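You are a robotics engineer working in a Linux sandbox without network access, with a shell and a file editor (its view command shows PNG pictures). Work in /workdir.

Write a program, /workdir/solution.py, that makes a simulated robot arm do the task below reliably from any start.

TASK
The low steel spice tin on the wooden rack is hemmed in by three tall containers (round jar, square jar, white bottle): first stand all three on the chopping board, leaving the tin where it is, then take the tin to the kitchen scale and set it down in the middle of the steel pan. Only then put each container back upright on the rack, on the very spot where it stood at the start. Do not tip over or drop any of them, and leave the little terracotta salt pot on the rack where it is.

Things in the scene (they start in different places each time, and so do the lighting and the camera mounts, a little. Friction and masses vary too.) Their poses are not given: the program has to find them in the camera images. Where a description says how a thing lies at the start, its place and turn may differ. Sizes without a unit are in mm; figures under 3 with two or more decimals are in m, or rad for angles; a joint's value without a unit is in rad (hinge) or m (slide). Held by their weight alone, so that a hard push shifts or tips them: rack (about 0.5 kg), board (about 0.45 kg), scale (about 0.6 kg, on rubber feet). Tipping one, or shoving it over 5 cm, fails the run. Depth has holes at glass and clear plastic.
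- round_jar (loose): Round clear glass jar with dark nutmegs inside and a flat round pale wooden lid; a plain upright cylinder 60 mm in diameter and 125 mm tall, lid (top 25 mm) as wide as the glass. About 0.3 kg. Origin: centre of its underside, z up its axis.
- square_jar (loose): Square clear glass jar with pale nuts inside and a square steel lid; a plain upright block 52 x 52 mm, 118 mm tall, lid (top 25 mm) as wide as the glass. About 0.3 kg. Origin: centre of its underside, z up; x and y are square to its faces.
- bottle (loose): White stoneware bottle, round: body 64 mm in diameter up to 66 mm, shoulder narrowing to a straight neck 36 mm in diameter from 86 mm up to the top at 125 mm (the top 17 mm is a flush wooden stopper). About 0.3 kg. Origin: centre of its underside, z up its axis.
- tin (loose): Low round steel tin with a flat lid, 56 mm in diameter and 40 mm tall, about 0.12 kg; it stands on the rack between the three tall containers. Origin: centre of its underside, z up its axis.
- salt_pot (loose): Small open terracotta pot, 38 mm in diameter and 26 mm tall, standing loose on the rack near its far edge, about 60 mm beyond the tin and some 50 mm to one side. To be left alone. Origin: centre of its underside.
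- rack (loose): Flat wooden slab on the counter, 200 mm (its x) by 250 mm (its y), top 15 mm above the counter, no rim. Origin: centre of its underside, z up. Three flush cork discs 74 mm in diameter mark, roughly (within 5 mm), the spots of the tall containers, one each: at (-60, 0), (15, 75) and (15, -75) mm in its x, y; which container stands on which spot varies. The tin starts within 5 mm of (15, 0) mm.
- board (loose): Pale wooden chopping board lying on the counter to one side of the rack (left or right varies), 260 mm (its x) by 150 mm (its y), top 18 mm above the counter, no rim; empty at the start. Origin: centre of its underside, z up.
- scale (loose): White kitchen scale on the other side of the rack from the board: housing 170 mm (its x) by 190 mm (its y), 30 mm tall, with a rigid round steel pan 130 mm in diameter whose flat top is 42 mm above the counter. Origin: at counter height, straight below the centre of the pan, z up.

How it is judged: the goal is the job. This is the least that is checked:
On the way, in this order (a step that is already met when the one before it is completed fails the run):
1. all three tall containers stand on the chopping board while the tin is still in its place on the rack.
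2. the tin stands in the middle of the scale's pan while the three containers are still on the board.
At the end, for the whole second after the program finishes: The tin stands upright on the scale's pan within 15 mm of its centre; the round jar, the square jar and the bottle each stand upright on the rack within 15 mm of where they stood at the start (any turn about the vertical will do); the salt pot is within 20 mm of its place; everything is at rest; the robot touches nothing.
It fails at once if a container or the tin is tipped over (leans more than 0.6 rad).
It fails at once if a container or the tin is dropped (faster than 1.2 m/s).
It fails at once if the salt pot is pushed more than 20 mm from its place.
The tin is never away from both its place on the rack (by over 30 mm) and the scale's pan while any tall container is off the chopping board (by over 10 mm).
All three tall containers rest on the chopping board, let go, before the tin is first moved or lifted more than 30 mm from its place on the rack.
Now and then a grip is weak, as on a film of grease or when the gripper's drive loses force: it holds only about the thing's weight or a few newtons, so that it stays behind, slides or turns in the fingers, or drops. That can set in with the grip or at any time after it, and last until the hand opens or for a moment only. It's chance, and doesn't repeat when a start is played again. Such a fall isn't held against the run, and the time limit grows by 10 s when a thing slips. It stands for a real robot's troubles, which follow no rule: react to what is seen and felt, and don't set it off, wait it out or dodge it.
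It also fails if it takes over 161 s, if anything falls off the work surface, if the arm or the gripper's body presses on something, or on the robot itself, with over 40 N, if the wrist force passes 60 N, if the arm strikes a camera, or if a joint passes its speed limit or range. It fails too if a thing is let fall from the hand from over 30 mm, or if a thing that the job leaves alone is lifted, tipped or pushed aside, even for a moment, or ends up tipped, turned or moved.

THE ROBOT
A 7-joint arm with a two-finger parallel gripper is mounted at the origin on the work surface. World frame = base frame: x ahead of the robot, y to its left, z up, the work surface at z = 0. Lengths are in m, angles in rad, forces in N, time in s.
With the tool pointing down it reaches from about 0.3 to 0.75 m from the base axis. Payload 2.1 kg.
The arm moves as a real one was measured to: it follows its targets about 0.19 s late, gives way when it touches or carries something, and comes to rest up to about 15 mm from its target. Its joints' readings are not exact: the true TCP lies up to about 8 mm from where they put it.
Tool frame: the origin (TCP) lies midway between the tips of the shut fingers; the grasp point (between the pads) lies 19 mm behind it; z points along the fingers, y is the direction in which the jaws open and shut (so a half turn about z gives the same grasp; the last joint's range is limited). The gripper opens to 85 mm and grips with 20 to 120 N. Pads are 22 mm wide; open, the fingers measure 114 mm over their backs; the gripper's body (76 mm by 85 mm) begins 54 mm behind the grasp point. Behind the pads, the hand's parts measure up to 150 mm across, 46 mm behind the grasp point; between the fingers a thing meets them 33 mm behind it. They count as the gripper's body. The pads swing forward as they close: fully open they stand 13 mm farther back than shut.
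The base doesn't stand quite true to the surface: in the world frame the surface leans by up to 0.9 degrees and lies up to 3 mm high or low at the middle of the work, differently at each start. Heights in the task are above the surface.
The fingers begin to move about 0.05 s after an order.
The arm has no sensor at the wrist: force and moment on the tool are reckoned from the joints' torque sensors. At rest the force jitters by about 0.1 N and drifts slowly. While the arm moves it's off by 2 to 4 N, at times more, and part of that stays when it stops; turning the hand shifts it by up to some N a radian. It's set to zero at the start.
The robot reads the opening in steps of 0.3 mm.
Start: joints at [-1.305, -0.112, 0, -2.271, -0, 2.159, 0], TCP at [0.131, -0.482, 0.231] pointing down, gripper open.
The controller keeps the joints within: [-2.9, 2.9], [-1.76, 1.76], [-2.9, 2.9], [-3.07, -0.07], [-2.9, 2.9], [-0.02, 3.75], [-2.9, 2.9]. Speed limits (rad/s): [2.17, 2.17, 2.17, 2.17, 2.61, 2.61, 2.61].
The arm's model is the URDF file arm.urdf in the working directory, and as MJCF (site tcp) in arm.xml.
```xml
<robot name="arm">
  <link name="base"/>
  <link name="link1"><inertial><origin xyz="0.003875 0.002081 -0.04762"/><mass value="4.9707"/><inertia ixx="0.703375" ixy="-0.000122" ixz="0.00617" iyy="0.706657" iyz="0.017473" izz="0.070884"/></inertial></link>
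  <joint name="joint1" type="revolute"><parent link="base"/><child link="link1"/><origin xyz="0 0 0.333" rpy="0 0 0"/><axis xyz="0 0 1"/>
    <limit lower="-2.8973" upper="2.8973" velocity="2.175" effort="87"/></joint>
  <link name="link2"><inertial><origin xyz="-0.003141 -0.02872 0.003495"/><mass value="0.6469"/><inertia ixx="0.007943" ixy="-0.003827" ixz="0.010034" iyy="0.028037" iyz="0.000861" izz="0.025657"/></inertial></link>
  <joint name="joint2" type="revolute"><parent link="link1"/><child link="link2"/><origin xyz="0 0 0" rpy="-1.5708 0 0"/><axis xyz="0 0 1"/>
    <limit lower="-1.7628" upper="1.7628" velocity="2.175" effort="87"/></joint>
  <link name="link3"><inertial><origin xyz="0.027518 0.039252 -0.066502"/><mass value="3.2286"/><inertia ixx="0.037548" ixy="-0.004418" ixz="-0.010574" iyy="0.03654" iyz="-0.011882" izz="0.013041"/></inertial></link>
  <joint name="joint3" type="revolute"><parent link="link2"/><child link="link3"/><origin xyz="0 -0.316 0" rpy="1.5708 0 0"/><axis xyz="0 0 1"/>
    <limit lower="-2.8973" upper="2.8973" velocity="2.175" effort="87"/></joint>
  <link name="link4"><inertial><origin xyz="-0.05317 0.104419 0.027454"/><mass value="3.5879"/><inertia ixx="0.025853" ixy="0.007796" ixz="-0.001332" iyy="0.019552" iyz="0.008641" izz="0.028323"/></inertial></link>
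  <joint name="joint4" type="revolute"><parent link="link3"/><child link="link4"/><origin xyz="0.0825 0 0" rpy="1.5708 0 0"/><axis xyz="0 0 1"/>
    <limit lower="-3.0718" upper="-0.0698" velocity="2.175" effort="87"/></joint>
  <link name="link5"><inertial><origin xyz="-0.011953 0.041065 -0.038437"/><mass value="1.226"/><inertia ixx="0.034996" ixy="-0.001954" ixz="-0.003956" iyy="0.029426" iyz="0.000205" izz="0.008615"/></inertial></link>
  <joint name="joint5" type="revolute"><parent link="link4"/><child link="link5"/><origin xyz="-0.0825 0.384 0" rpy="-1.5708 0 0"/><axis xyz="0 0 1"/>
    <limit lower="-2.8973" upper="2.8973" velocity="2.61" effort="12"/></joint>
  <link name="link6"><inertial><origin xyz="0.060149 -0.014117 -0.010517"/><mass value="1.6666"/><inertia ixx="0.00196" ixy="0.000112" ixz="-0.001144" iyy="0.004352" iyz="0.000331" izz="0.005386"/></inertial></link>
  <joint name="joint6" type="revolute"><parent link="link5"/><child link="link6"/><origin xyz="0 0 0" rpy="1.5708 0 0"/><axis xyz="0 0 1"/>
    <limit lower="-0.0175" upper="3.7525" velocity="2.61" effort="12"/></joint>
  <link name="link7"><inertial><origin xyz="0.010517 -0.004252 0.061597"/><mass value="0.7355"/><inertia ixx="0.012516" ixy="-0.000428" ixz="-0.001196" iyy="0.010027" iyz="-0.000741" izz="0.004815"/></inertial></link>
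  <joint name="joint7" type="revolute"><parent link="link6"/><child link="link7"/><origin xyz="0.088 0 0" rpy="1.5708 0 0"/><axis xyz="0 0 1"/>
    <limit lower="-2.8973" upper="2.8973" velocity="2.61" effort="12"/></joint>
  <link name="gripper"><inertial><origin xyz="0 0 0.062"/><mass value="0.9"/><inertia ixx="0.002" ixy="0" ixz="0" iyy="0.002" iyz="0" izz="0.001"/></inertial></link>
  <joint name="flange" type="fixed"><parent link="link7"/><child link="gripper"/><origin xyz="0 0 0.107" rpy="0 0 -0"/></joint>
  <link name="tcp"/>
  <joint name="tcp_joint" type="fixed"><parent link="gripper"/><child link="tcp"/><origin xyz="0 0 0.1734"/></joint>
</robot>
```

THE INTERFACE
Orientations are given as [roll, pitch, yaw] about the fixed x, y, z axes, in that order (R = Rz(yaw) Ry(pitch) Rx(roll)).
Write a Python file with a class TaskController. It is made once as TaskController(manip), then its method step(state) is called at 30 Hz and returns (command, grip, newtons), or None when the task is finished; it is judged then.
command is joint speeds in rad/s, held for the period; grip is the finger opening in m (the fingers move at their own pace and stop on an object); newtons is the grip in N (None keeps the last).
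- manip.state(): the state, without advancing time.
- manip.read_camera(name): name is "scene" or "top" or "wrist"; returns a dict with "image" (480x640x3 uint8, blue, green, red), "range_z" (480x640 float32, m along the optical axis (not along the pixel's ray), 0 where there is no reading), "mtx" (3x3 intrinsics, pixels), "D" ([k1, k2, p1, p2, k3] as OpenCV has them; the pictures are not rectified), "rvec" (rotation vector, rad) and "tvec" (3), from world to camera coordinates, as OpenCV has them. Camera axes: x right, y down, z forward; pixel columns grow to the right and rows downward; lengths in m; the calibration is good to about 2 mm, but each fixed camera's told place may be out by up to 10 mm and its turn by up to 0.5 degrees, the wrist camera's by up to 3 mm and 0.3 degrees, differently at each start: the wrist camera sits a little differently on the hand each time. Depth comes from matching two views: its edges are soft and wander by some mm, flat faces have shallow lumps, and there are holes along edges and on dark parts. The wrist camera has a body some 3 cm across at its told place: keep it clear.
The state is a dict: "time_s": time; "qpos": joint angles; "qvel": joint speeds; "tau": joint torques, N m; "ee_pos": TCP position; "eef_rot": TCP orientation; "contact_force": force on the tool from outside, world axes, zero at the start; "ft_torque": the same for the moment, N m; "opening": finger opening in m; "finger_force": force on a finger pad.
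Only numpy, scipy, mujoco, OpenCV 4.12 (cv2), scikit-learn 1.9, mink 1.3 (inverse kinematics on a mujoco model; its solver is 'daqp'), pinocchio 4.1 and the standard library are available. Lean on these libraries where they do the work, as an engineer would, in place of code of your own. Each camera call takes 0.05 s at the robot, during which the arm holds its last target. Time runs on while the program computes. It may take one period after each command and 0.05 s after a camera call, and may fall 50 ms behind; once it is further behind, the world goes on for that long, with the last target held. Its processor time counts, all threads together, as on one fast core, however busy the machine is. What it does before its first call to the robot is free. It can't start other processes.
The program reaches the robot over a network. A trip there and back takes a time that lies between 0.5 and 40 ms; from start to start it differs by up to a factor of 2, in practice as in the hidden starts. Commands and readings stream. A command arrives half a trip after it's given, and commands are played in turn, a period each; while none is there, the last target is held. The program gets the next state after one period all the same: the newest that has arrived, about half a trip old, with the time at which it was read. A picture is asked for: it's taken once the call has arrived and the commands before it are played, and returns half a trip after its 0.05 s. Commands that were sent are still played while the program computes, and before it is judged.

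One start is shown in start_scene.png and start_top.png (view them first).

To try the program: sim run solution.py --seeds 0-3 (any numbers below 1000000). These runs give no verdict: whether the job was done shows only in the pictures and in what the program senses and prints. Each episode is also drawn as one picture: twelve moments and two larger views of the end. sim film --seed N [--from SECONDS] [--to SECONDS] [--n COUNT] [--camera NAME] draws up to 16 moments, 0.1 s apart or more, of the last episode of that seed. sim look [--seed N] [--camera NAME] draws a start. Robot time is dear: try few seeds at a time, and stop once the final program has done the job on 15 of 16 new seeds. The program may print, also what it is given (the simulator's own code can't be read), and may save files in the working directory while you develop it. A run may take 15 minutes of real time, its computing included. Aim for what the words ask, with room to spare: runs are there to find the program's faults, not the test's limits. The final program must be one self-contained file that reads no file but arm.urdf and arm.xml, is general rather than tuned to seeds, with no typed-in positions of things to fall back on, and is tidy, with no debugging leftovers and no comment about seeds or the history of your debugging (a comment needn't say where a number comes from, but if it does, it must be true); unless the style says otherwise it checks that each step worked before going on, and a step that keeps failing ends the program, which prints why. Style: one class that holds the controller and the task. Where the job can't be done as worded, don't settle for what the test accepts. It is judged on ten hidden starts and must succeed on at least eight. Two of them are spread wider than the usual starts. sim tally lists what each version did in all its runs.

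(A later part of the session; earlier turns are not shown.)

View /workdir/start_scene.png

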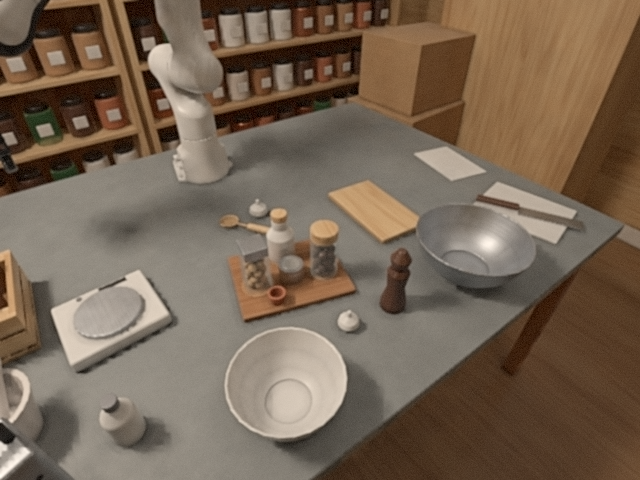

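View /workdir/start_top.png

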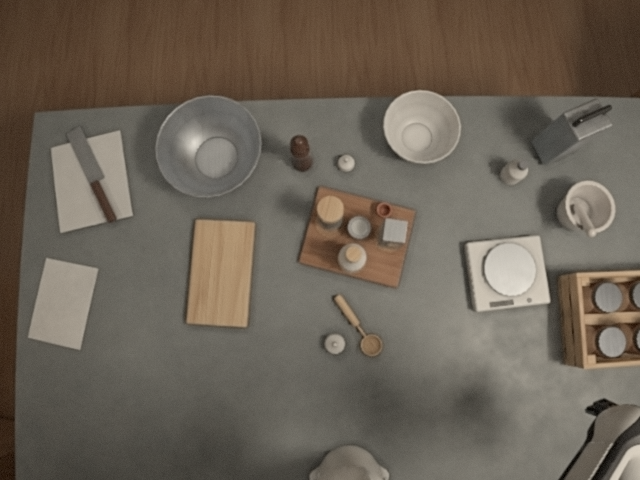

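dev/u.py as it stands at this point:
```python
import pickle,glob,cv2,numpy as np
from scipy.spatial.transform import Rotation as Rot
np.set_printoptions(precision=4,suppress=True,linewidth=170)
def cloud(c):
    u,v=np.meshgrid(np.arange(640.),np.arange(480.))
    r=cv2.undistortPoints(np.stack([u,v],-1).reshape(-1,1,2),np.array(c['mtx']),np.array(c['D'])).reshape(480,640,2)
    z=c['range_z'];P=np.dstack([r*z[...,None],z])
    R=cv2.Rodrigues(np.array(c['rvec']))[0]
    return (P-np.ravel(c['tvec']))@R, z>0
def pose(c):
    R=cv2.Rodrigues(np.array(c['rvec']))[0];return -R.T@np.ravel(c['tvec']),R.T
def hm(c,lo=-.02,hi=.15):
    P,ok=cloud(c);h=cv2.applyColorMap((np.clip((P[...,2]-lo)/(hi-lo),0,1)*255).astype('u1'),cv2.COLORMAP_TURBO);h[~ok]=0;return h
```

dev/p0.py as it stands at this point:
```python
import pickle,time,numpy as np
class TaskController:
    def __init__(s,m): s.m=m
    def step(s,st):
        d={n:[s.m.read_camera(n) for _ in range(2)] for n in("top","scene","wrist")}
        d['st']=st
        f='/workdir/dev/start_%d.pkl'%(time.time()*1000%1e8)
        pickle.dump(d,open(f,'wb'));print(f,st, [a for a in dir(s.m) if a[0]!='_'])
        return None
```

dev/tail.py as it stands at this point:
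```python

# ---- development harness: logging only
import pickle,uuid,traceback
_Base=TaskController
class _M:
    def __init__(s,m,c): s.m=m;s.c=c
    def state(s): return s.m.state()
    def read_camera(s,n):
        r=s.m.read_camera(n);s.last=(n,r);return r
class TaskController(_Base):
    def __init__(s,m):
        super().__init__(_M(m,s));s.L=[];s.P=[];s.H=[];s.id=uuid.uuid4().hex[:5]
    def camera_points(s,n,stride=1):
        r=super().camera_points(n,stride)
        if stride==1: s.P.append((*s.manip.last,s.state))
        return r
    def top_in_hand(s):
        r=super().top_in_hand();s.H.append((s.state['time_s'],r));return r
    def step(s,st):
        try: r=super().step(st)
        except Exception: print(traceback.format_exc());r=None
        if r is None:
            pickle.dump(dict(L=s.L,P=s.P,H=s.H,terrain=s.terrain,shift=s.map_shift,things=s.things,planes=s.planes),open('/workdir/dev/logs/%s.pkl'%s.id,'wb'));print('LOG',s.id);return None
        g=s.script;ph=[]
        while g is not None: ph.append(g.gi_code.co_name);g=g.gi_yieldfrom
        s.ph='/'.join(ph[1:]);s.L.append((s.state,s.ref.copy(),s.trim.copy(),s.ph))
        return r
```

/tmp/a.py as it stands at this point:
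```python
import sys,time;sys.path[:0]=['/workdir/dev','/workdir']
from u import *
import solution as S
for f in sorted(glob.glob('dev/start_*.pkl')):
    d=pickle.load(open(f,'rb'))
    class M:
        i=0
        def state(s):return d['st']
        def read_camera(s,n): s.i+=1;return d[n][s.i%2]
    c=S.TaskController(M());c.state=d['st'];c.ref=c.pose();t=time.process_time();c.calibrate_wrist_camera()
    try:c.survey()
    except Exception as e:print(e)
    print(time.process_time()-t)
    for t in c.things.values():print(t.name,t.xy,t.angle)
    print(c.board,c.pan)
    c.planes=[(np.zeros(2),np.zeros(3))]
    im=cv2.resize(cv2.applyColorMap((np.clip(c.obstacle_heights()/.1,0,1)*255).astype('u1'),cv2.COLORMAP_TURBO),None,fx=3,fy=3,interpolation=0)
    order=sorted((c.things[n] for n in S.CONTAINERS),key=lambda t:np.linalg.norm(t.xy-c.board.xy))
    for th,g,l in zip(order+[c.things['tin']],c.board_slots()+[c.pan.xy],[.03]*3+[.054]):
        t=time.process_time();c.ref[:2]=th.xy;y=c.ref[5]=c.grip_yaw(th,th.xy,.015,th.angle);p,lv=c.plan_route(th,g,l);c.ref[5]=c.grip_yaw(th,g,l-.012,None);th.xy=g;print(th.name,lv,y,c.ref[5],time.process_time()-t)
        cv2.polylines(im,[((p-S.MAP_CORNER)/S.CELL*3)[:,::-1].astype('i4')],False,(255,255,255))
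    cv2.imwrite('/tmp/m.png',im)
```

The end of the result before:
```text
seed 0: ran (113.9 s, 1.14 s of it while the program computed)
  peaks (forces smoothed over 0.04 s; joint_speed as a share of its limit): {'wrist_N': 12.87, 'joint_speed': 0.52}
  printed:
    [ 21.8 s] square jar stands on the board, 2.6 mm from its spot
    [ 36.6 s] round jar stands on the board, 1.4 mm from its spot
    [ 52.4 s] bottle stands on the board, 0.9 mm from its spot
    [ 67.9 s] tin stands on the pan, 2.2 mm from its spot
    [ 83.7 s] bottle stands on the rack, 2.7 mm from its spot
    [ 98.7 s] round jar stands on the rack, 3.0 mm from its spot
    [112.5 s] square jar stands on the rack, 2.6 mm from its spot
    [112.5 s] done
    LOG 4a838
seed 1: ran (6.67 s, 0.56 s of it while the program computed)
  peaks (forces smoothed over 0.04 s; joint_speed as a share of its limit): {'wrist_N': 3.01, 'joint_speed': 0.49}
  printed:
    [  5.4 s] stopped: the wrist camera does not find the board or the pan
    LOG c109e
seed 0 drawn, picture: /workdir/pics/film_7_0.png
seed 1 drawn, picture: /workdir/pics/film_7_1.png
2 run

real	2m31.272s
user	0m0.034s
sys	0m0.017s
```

```bash
cd /workdir; cat > dev/show.py <<'E'
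import sys;sys.path.insert(0,'/workdir/dev')
from u import *
np.set_printoptions(precision=1,linewidth=220)
d=pickle.load(open('/workdir/dev/logs/%s.pkl'%sys.argv[1],'rb'));a,b=float(sys.argv[2]),float(sys.argv[3]);k=int(sys.argv[4])
last=None;H=[h for h in d['H'] if a<=h[0]<=b]
for i,(st,ref,tr,ph) in enumerate(d['L']):
    t=st['time_s']
    while H and H[0][0]<=t:
        h=H.pop(0)
        if k<100:print('      in hand %.2f'%h[0],h[1] and round(h[1]*1e3,1))
    if a<=t<=b and (ph!=last or i%k==0): print('%.2f'%t,ph.replace('transfer/',''),st['ee_pos']*1e3,'e',(st['ee_pos']-ref[:3])*1e3,((st['eef_rot']-ref[3:]+np.pi)%(2*np.pi)-np.pi)*57.3,'F',st['contact_force'],'%.1f %.1f'%(st['opening']*1e3,st['finger_force']))
    last=ph
P=[p for p in d['P'] if a<=p[2]['time_s']<=b][-3:]
if P:cv2.imwrite('/tmp/m.png',np.vstack([np.hstack([p[1]['image'] for p in P]),np.hstack([hm(p[1]) for p in P])]))
E
python dev/show.py 4a838 0 37 1000;python dev/show.py 4a838 13 21 3; python dev/show.py c109e 0 7 1000
```

View /tmp/m.png

View /workdir/pics/film_7_0.png

```text
0.27 inspect_sites/view_from_above/travel/follow [ 131.6 -482.9  232.1] e [-0.1 -0.  -0. ] [-0. -0. -0.] F [-0.  -0.1  0. ] 85.4 0.0
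1.87 inspect_sites/view_from_above/settle [ 412.5 -357.6  291.5] e [-4.   1.3  1.5] [-0.  -0.3 -0.7] F [-5.1  1.3 -0.7] 84.9 0.0
2.98 inspect_sites/view_from_above/travel/follow [ 414.8 -356.1  289.6] e [-1.7  2.8 -0.4] [0.  0.6 0.5] F [-4.1 -0.4 -0.1] 84.9 0.0
4.25 inspect_sites/view_from_above/settle [517.7 -36.  290.1] e [-7.8  3.4  0.1] [-0.1 -0.6  0.2] F [-7.  -2.8  0. ] 84.9 0.0
5.10 inspect_sites/view_from_above/travel/follow [527.9 -36.9 291.4] e [2.4 2.5 1.4] [-0.  -0.2  0.2] F [-8.4 -4.3 -1.7] 84.9 0.0
6.55 inspect_sites/view_from_above/settle [434.2 350.2 290. ] e [-4.  8. -0.] [ 0.2 -0.7  0.2] F [-10.3  -6.6  -0. ] 84.9 0.0
7.51 pick/travel/follow [435.  341.2 288.5] e [-3.2 -0.8 -1.5] [0.2 0.7 0.3] F [-7.5 -8.3 -0.2] 84.9 0.0
9.25 pick/locate/settle [ 485.7 -132.6  168.7] e [-4.1 -7.2 -3.9] [-0.3  0.3 -0.3] F [-6.7 -2.1 -0.1] 84.9 0.0
10.07 pick/move/follow [ 489.9 -126.5  171.3] e [ 0.1 -1.2 -1.2] [-0.3 -0.1 -0.6] F [-5.6 -1.7  0.6] 84.9 0.0
10.70 pick/settle [ 483.6 -123.5  152.2] e [-4.  -1.5  6. ] [0.1 0.  1. ] F [-5.7 -0.6  1.8] 84.9 0.0
11.67 pick/move/follow [ 490.2 -122.   145.5] e [ 2.6 -0.1 -0.7] [ 0.1 -0.2  0. ] F [-6.9 -0.8 -1.6] 84.9 0.0
12.53 pick/settle [ 483.1 -120.3   87.7] e [-4.5  1.7 -6.6] [-0.1  0.5 -0. ] F [-5.3 -0.1 -0.6] 84.9 0.0
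13.73 pick/work_fingers/wait [ 488.2 -121.6   94.6] e [0.6 0.4 0.4] [ 0.1 -0.1 -0. ] F [-5.7 -2.  -1.4] 84.9 0.0
13.87 pick/work_fingers [ 488.2 -121.6   94.7] e [0.6 0.4 0.5] [ 0.1 -0.1 -0. ] F [-5.7 -1.8 -1.4] 75.0 0.0
14.22 carry/move/follow [ 487.3 -121.6   95. ] e [-0.3  0.4  0.7] [ 0.1  0.  -0. ] F [-5.9 -1.2 -0.5] 51.3 65.6
14.94 carry/settle [ 485.8 -121.2  107.7] e [-1.8  0.8 -2.9] [ 0.   0.2 -0. ] F [-5.7 -0.6 -5.8] 51.3 65.3
15.43 carry/follow [ 485.8 -121.2  112.3] e [-1.8  0.9  1.7] [ 0.   0.1 -0. ] F [-5.9 -1.6 -3.6] 51.3 65.3
17.74 carry/settle [ 481.7 -392.   105.6] e [ 0.4 -7.1 -3.6] [-0.1 -0.  -0.1] F [-7.9  0.6 -3.6] 51.3 65.2
18.73 set_down [ 480.3 -384.1  108.9] e [-0.9  0.8  0.5] [0.1 0.4 0.2] F [-5.1 -1.3 -4. ] 51.3 65.2
19.47 set_down/wait [ 479.1 -383.1   96.3] e [-2.2  1.8  0. ] [ 0.1  0.1 -0. ] F [-8.5  5.5 28.9] 51.5 69.6
19.67 release/work_fingers/wait [ 480.1 -384.    96.6] e [-1.2  0.9  0.3] [ 0.  -0.1 -0. ] F [-5.7  0.8  0.1] 51.3 65.5
19.80 release/work_fingers [ 480.4 -384.3   97. ] e [-0.8  0.6  0.7] [ 0.  -0.2 -0. ] F [-5.5  0.6  0.4] 61.9 0.0
20.13 release/move/follow [ 481.9 -385.5   98.6] e [ 0.7 -0.6  2.3] [-0.  -0.4 -0. ] F [-6.4  0.8 -0.3] 84.9 0.0
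20.93 locate/settle [ 483.9 -387.   182.2] e [ 2.6 -2.1  8.9] [-0.1 -0.7 -0. ] F [-7.  -0.3 -1.9] 84.9 0.0
21.75 pick/travel/follow [ 481.3 -385.2  173.3] e [ 0.  -0.4  0. ] [0.  0.2 0. ] F [-6.2  1.  -2.2] 84.9 0.0
23.15 pick/locate/settle [433.3 -31.7 177.5] e [-6.2  0.2 -0.3] [-0.4 -0.3  0.2] F [-5.9  0.  -2.2] 84.9 0.0
24.00 pick/move/follow [439.2 -32.  177. ] e [-0.3 -0.1 -0.9] [-0.2 -0.2  0.1] F [-6.9 -1.8 -1.2] 84.9 0.0
24.63 pick/settle [439.8 -29.2 155.9] e [ 1.9 -1.7  3.4] [-0.   0.1  0. ] F [-6.3 -0.5  1.4] 84.9 0.0
25.53 pick/move/follow [440.5 -26.8 153. ] e [2.6 0.6 0.5] [ 0.3 -0.4  0.3] F [-6.6 -0.9 -1.1] 84.9 0.0
26.40 pick/settle [434.  -26.9  92.7] e [-3.9  0.6 -7.7] [-0.2  0.7  0. ] F [-7.2 -1.2 -0.2] 84.9 0.0
27.60 pick/work_fingers/wait [438.2 -27.4 100.6] e [0.3 0.  0.1] [ 0.1 -0.  -0. ] F [-4.8 -0.2 -1. ] 84.9 0.0
27.73 pick/work_fingers [438.2 -27.4 100.8] e [0.3 0.  0.3] [ 0.1 -0.  -0. ] F [-5.1 -0.3 -1.4] 75.0 0.0
28.05 carry/move/follow [437.2 -27.5 101.3] e [-0.7  0.   0.8] [ 0.1  0.  -0.1] F [-6.4 -0.3 -0.1] 59.0 66.9
28.74 carry/settle [435.3 -27.3 110.2] e [-2.6  0.2 -5.3] [-0.1  0.4 -0.1] F [-6.3  0.7 -5.5] 58.7 66.6
29.26 carry/follow [436.8 -27.4 117.8] e [-1.1  0.1  2.3] [ 0.1  0.1 -0.1] F [-5.7 -1.4 -4.2] 58.7 66.6
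32.36 carry/settle [ 331.7 -406.2  113.3] e [-0.4 -5.6 -1.7] [ 0.  -0.  -0.1] F [-6.4  0.9 -3.5] 58.7 66.6
33.54 set_down [ 331.7 -400.3  115.2] e [-0.4  0.3  1. ] [0.1 0.1 0.2] F [-5.7 -1.3 -4.3] 58.7 66.6
34.38 set_down/wait [ 332.  -399.8  101.8] e [-0.1  0.8  0. ] [-0.1 -0.1  0. ] F [-5.8 -0.1  2.2] 59.0 67.1
34.58 release/work_fingers/wait [ 332.  -399.9  101.8] e [-0.1  0.7  0. ] [-0.1 -0.1  0. ] F [-5.9 -0.1  2.2] 59.0 67.1
34.71 release/work_fingers [ 332.1 -400.   101.8] e [-0.   0.6  0.1] [-0.1 -0.1  0. ] F [-5.6 -0.4  0.2] 69.4 0.0
34.98 release/move/follow [ 333.  -401.2  102.9] e [ 0.9 -0.5  1.1] [-0.2 -0.3  0. ] F [-5.6 -0.7 -0.7] 84.9 0.0
35.77 locate/settle [ 334.7 -403.4  187.5] e [ 2.7 -2.8  8.8] [-0.4 -0.7 -0. ] F [-6.2 -1.6 -0.1] 84.9 0.0
36.44 locate/settle [ 330.8 -398.6  177.2] e [-1.3  2.  -1.5] [ 0.1  0.4 -0. ] F [-7.6  0.5 -1. ] 84.9 0.0
36.62 pick/travel/follow [ 332.4 -400.6  179.5] e [ 0.3 -0.   0.8] [-0.   0.1 -0. ] F [-7.4  0.6 -1. ] 84.9 0.0
13.03 pick/settle [ 494.6 -123.2   95.9] e [ 7.  -1.2  1.6] [ 0.3 -0.9 -0. ] F [-5.6 -1.7 -1.2] 84.9 0.0
13.13 pick/settle [ 492.2 -122.6   94.6] e [ 4.6 -0.6  0.3] [ 0.2 -0.5 -0. ] F [-5.2 -1.4 -0. ] 84.9 0.0
13.23 pick/settle [ 489.6 -121.9   92.8] e [ 2.   0.  -1.5] [ 0.1 -0.2 -0. ] F [-4.9 -1.6  0.1] 84.9 0.0
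13.33 pick/settle [ 488.5 -121.7   92.1] e [ 0.9  0.3 -2.2] [ 0.1 -0.1 -0. ] F [-6.  -2.3 -0.2] 84.9 0.0
13.43 pick/settle [ 488.6 -121.7   92.4] e [ 1.   0.3 -1.9] [ 0.1 -0.1 -0. ] F [-6.3 -1.9 -0.1] 84.9 0.0
13.53 pick/settle [ 488.6 -121.7   93.1] e [ 1.   0.3 -1.2] [ 0.1 -0.1 -0. ] F [-6.6 -1.2 -0.5] 84.9 0.0
13.63 pick/settle [ 488.4 -121.6   94. ] e [ 0.8  0.3 -0.3] [ 0.1 -0.1 -0. ] F [-6.2 -2.4 -1.1] 84.9 0.0
13.73 pick/work_fingers/wait [ 488.2 -121.6   94.6] e [0.6 0.4 0.4] [ 0.1 -0.1 -0. ] F [-5.7 -2.  -1.4] 84.9 0.0
13.83 pick/work_fingers/wait [ 488.2 -121.6   94.8] e [0.6 0.4 0.5] [ 0.1 -0.1 -0. ] F [-5.8 -2.  -1.7] 79.6 0.0
13.87 pick/work_fingers [ 488.2 -121.6   94.7] e [0.6 0.4 0.5] [ 0.1 -0.1 -0. ] F [-5.7 -1.8 -1.4] 75.0 0.0
13.93 pick/work_fingers [ 488.2 -121.6   94.7] e [0.6 0.4 0.5] [ 0.1 -0.  -0. ] F [-5.8 -1.7 -1.3] 65.7 0.0
14.03 pick/work_fingers [ 488.2 -121.6   94.8] e [0.6 0.4 0.6] [ 0.1 -0.1 -0. ] F [-13.8  -1.5  30.7] 51.5 55.6
14.13 pick/work_fingers [ 487.5 -121.6   95. ] e [-0.1  0.4  0.7] [ 0.1 -0.  -0. ] F [-8.9  1.   8.6] 51.3 66.9
      in hand 14.22 -41.0
14.22 carry/move/follow [ 487.3 -121.6   95. ] e [-0.3  0.4  0.7] [ 0.1  0.  -0. ] F [-5.9 -1.2 -0.5] 51.3 65.6
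14.28 carry/move/follow [ 487.3 -121.6   95. ] e [-0.3  0.4  0.2] [ 0.1  0.  -0. ] F [-6.2 -1.   0. ] 51.3 65.6
      in hand 14.43 -41.1
14.43 carry/move/follow [ 487.3 -121.6   95. ] e [-0.3  0.4 -3.2] [ 0.1  0.  -0. ] F [-5.9 -1.3 -0.6] 51.3 65.6
14.53 carry/move/follow [ 487.3 -121.6   95.1] e [-0.2  0.4 -9.5] [ 0.1  0.  -0. ] F [-5.6 -1.3 -1.7] 51.3 65.6
      in hand 14.66 -41.0
14.69 carry/move/follow [ 485.5 -121.1   95.8] e [ -2.1   0.9 -13.6] [-0.   0.3 -0. ] F [-5.1 -0.6 -5.7] 51.3 65.3
14.79 carry/move/follow [ 484.5 -120.8   98.4] e [ -3.1   1.1 -12.2] [-0.1  0.5 -0. ] F [-5.2 -0.9 -6.4] 51.3 65.3
      in hand 14.88 -41.0
14.94 carry/settle [ 485.8 -121.2  107.7] e [-1.8  0.8 -2.9] [ 0.   0.2 -0. ] F [-5.7 -0.6 -5.8] 51.3 65.3
15.04 carry/settle [ 487.  -121.5  113.3] e [-0.6  0.5  2.6] [ 0.1 -0.1 -0. ] F [-6.8 -0.8 -4.7] 51.3 65.3
15.14 carry/settle [ 487.2 -121.5  114.9] e [-0.4  0.5  4.3] [ 0.1 -0.2 -0. ] F [-6.9 -1.  -4.5] 51.3 65.3
15.24 carry/settle [ 486.7 -121.4  114.5] e [-0.9  0.6  3.8] [ 0.1 -0.1 -0. ] F [-6.4 -1.2 -3.9] 51.3 65.3
15.34 carry/settle [ 486.2 -121.3  113.4] e [-1.3  0.7  2.8] [ 0.1  0.  -0. ] F [-6.1 -1.5 -3.8] 51.3 65.3
      in hand 15.43 -41.1
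15.43 carry/follow [ 485.8 -121.2  112.3] e [-1.8  0.9  1.7] [ 0.   0.1 -0. ] F [-5.9 -1.6 -3.6] 51.3 65.3
15.49 carry/follow [ 485.4 -121.1  111.5] e [-1.5  1.4  0.8] [-0.   0.2 -0. ] F [-6.7 -1.6 -3.3] 51.3 65.3
      in hand 15.64 -41.1
15.64 carry/follow [ 485.1 -121.1  110.8] e [2.7 5.3 0.2] [-0.   0.3 -0.1] F [-5.4 -1.4 -3.6] 51.3 65.3
15.74 carry/follow [ 484.8 -122.2  110.8] e [11.5 14.4  0.2] [-0.   0.3 -0.2] F [-4.9 -0.3 -3.3] 51.3 65.3
      in hand 15.87 -41.0
15.90 carry/follow [ 481.2 -129.6  109.7] e [17.3 23.1 -0.8] [-0.1  0.5 -0.8] F [-5.3  2.3 -3.7] 51.3 65.3
16.00 carry/follow [ 475.  -139.3  107.7] e [16.8 32.1 -2.5] [-0.1  0.8 -0.9] F [-4.4  2.  -3.5] 51.3 65.2
      in hand 16.08 -41.1
16.15 carry/follow [ 460.2 -162.6  107.1] e [ 4.2 28.5 -2.7] [-0.1  1.  -0.5] F [-5.7 -0.3 -5.3] 51.3 65.2
      in hand 16.30 -41.0
16.30 carry/follow [ 451.  -187.6  110.4] e [-5.1 23.5  1.3] [-0.   0.5 -0.5] F [-6.2  0.1 -4.2] 51.3 65.2
16.40 carry/follow [ 448.3 -201.7  112.1] e [-9.5 29.2  3.6] [ 0.  -0.1 -0.4] F [-6.4 -0.5 -5.1] 51.3 65.2
      in hand 16.52 -41.0
16.55 carry/follow [ 449.4 -219.5  114.3] e [-11.1  31.2   6.3] [ 0.1 -0.6 -0.1] F [-6.3  2.3 -3.9] 51.3 65.2
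16.65 carry/follow [ 454.2 -233.6  114.4] e [-9.6 36.8  6.5] [ 0.  -1.  -0.1] F [-7.1  2.7 -4.1] 51.3 65.2
      in hand 16.73 -41.0
16.80 carry/follow [ 462.4 -261.   110.8] e [-5.2 29.1  3. ] [-0.  -1.2 -0. ] F [-5.6 -0.2 -4.5] 51.3 65.2
      in hand 16.96 -41.0
16.96 carry/follow [ 465.8 -287.8  105.6] e [-5.5 21.9 -2.5] [-0.  -0.4 -0.1] F [-7.3 -0.5 -5. ] 51.3 65.2
17.06 carry/follow [ 468.3 -303.1  104.8] e [-6.6 26.2 -3.5] [-0.  -0.1 -0.1] F [-5.8  1.2 -3.9] 51.3 65.2
      in hand 17.18 -41.0
17.21 carry/follow [ 473.9 -323.2  107.6] e [-4.  25.9 -1. ] [-0.1 -0.3  0. ] F [-6.7  1.2 -4.5] 51.3 65.2
17.31 carry/follow [ 477.2 -336.3  110.1] e [-2.8 31.1  1.2] [-0.1 -0.4  0. ] F [-7.   1.1 -3.9] 51.3 65.2
      in hand 17.39 -40.9
17.46 carry/follow [ 479.8 -358.9  111.5] e [-1.2 20.9  2.3] [-0.1 -0.2  0. ] F [-7.  -1.6 -3.9] 51.3 65.2
      in hand 17.61 -41.0
17.61 carry/follow [ 480.7 -380.5  108.9] e [-0.5  3.9 -0.4] [-0.1 -0.1 -0.1] F [-7.   0.7 -5.1] 51.3 65.2
17.71 carry/follow [ 481.4 -390.3  106.4] e [ 0.1 -5.4 -2.8] [-0.1 -0.1 -0.1] F [-6.7  0.4 -3.7] 51.3 65.2
17.74 carry/settle [ 481.7 -392.   105.6] e [ 0.4 -7.1 -3.6] [-0.1 -0.  -0.1] F [-7.9  0.6 -3.6] 51.3 65.2
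17.81 carry/settle [ 482.5 -393.2  104.8] e [ 1.3 -8.3 -4.4] [-0.   0.  -0.1] F [-7.2  1.2 -3.6] 51.3 65.2
17.91 carry/settle [ 483.9 -391.4  104.8] e [ 2.6 -6.5 -4.4] [0.  0.1 0.1] F [-6.9 -0.3 -4.3] 51.3 65.2
18.01 carry/settle [ 485.6 -388.9  105.1] e [ 4.4 -4.  -4.2] [0.1 0.1 0.4] F [-6.  -1.3 -3.4] 51.3 65.2
18.11 carry/settle [ 486.7 -387.6  106.2] e [ 5.4 -2.7 -3. ] [0.1 0.1 0.5] F [-5.7 -0.9 -3.8] 51.3 65.2
18.21 carry/settle [ 486.7 -387.6  108. ] e [ 5.5 -2.7 -1.2] [0.1 0.  0.5] F [-6.5 -1.2 -5.2] 51.3 65.2
18.31 carry/settle [ 486.1 -387.2  109.4] e [ 4.9 -2.2  0.2] [ 0.  -0.   0.5] F [-5.4 -2.3 -5.3] 51.3 65.2
18.41 carry/settle [ 484.4 -385.9  109.7] e [ 3.1 -1.   0.5] [0.1 0.1 0.5] F [-5.  -2.6 -4.5] 51.3 65.2
18.51 carry/settle [ 482.2 -384.7  109.3] e [0.9 0.2 0. ] [0.1 0.2 0.5] F [-4.5 -2.3 -3. ] 51.3 65.2
18.61 carry/settle [ 480.7 -384.   108.8] e [-0.6  0.9 -0.5] [0.1 0.4 0.4] F [-4.6 -2.  -3.5] 51.3 65.2
      in hand 18.73 -41.0
18.73 set_down [ 480.3 -384.1  108.9] e [-0.9  0.8  0.5] [0.1 0.4 0.2] F [-5.1 -1.3 -4. ] 51.3 65.2
18.77 set_down [ 480.4 -384.1  109. ] e [-0.9  0.8  1.4] [0.1 0.4 0.2] F [-4.9 -1.3 -4. ] 51.3 65.2
18.87 set_down [ 480.4 -384.2  109.3] e [-0.8  0.7  4.2] [0.1 0.3 0.1] F [-4.9 -1.5 -3.9] 51.3 65.2
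18.97 set_down [ 480.2 -384.   109. ] e [-1.   0.9  6.5] [0.1 0.4 0.1] F [-4.5 -1.8 -3.9] 51.3 65.1
19.07 set_down [ 479.4 -383.3  108.1] e [-1.9  1.6  8. ] [0.1 0.5 0.1] F [-4.3 -2.4 -3.4] 51.3 65.1
19.17 set_down [ 478.2 -382.4  106.3] e [-3.   2.5  8.8] [0.2 0.6 0. ] F [-4.7 -0.7 -3. ] 51.3 65.1
19.27 set_down [ 478.  -382.3  103.9] e [-3.2  2.6  8.8] [ 0.1  0.4 -0. ] F [-5.3 -0.4 -2.8] 51.3 65.1
19.37 set_down [ 478.5 -382.7  100.4] e [-2.8  2.2  7.8] [ 0.1  0.1 -0. ] F [-7.3 -1.4 -3.7] 51.3 65.1
19.47 set_down/wait [ 479.1 -383.1   96.3] e [-2.2  1.8  0. ] [ 0.1  0.1 -0. ] F [-8.5  5.5 28.9] 51.5 69.6
19.57 set_down/wait [ 480.  -384.    96.5] e [-1.2  0.9  0.2] [ 0.  -0.1 -0. ] F [-6.1  0.9  1.2] 51.3 65.8
19.67 release/work_fingers/wait [ 480.1 -384.    96.6] e [-1.2  0.9  0.3] [ 0.  -0.1 -0. ] F [-5.7  0.8  0.1] 51.3 65.5
19.77 release/work_fingers/wait [ 480.1 -384.1   96.6] e [-1.1  0.8  0.4] [ 0.  -0.2 -0. ] F [-5.8  1.   0.7] 57.1 0.0
19.80 release/work_fingers [ 480.4 -384.3   97. ] e [-0.8  0.6  0.7] [ 0.  -0.2 -0. ] F [-5.5  0.6  0.4] 61.9 0.0
19.87 release/work_fingers [ 481.1 -384.9   97.7] e [-0.1  0.   1.5] [-0.  -0.3 -0. ] F [-6.3  0.4 -0.6] 71.6 0.0
19.97 release/work_fingers [ 481.9 -385.5   98.5] e [ 0.6 -0.6  2.3] [-0.  -0.4 -0. ] F [-6.3  0.4 -0.1] 84.1 0.0
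20.07 release/work_fingers [ 481.9 -385.5   98.6] e [ 0.7 -0.6  2.3] [-0.  -0.4 -0. ] F [-6.1  0.6 -0.3] 84.9 0.0
20.13 release/move/follow [ 481.9 -385.5   98.6] e [ 0.7 -0.6  2.3] [-0.  -0.4 -0. ] F [-6.4  0.8 -0.3] 84.9 0.0
20.17 release/move/follow [ 481.9 -385.5   98.6] e [ 0.7 -0.6  2. ] [-0.  -0.4 -0. ] F [-6.3  0.7 -0.1] 84.9 0.0
20.27 release/move/follow [ 481.9 -385.5   98.6] e [ 0.7 -0.6 -1.7] [-0.  -0.4 -0. ] F [-6.2  0.6 -0.5] 84.9 0.0
20.37 release/move/follow [ 481.9 -385.5   98.6] e [  0.7  -0.6 -13.1] [-0.  -0.4 -0. ] F [-6.4  0.3 -0.4] 84.9 0.0
20.47 release/move/follow [ 482.6 -386.    99.3] e [  1.3  -1.1 -30.3] [-0.  -0.5 -0. ] F [-5.6  0.5 -1.7] 84.9 0.0
20.57 release/move/follow [ 483.9 -387.1  104.5] e [  2.6  -2.2 -44.6] [-0.1 -0.6 -0. ] F [-5.7 -0.1 -3.6] 84.9 0.0
20.67 release/move/follow [ 484.2 -387.3  119.1] e [  2.9  -2.4 -45.3] [ 0.  -0.1 -0. ] F [-5.7 -0.2 -4.7] 84.9 0.0
20.77 release/move/follow [ 484.7 -387.7  143.2] e [  3.4  -2.7 -28.6] [ 0. -0. -0.] F [-6.  -0.3 -2.4] 84.9 0.0
20.87 release/move/follow [ 484.8 -387.7  168.9] e [ 3.5 -2.8 -4.4] [-0.  -0.4 -0. ] F [-5.9 -1.4 -0.9] 84.9 0.0
20.93 locate/settle [ 483.9 -387.   182.2] e [ 2.6 -2.1  8.9] [-0.1 -0.7 -0. ] F [-7.  -0.3 -1.9] 84.9 0.0
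20.97 locate/settle [ 483.3 -386.6  186.9] e [ 2.1 -1.7 13.6] [-0.1 -0.8 -0. ] F [-5.9 -0.5  0.4] 84.9 0.0
0.28 inspect_sites/view_from_above/travel/follow [ 131.5 -482.9  232.1] e [-0.1 -0.1 -0. ] [-0. -0. -0.] F [-0.1  0.  -0.1] 85.4 0.0
2.88 inspect_sites/view_from_above/settle [544.9  90.3 288.3] e [ 2.5  8.3 -1.7] [ 0.6  0.3 -0.1] F [0.9 7.5 0.7] 84.9 0.0
3.88 inspect_sites/view_from_above/travel/follow [540.1  82.1 290.3] e [-2.2  0.   0.3] [0.1 0.5 0.5] F [ 1.3  7.8 -0.9] 84.9 0.0
4.49 inspect_sites/view_from_above/settle [519.8 126.9 288.5] e [ 5.5 -1.4 -1.5] [ 0.1  0.4 -0.5] F [ 3.2  6.4 -0.7] 84.9 0.0
```

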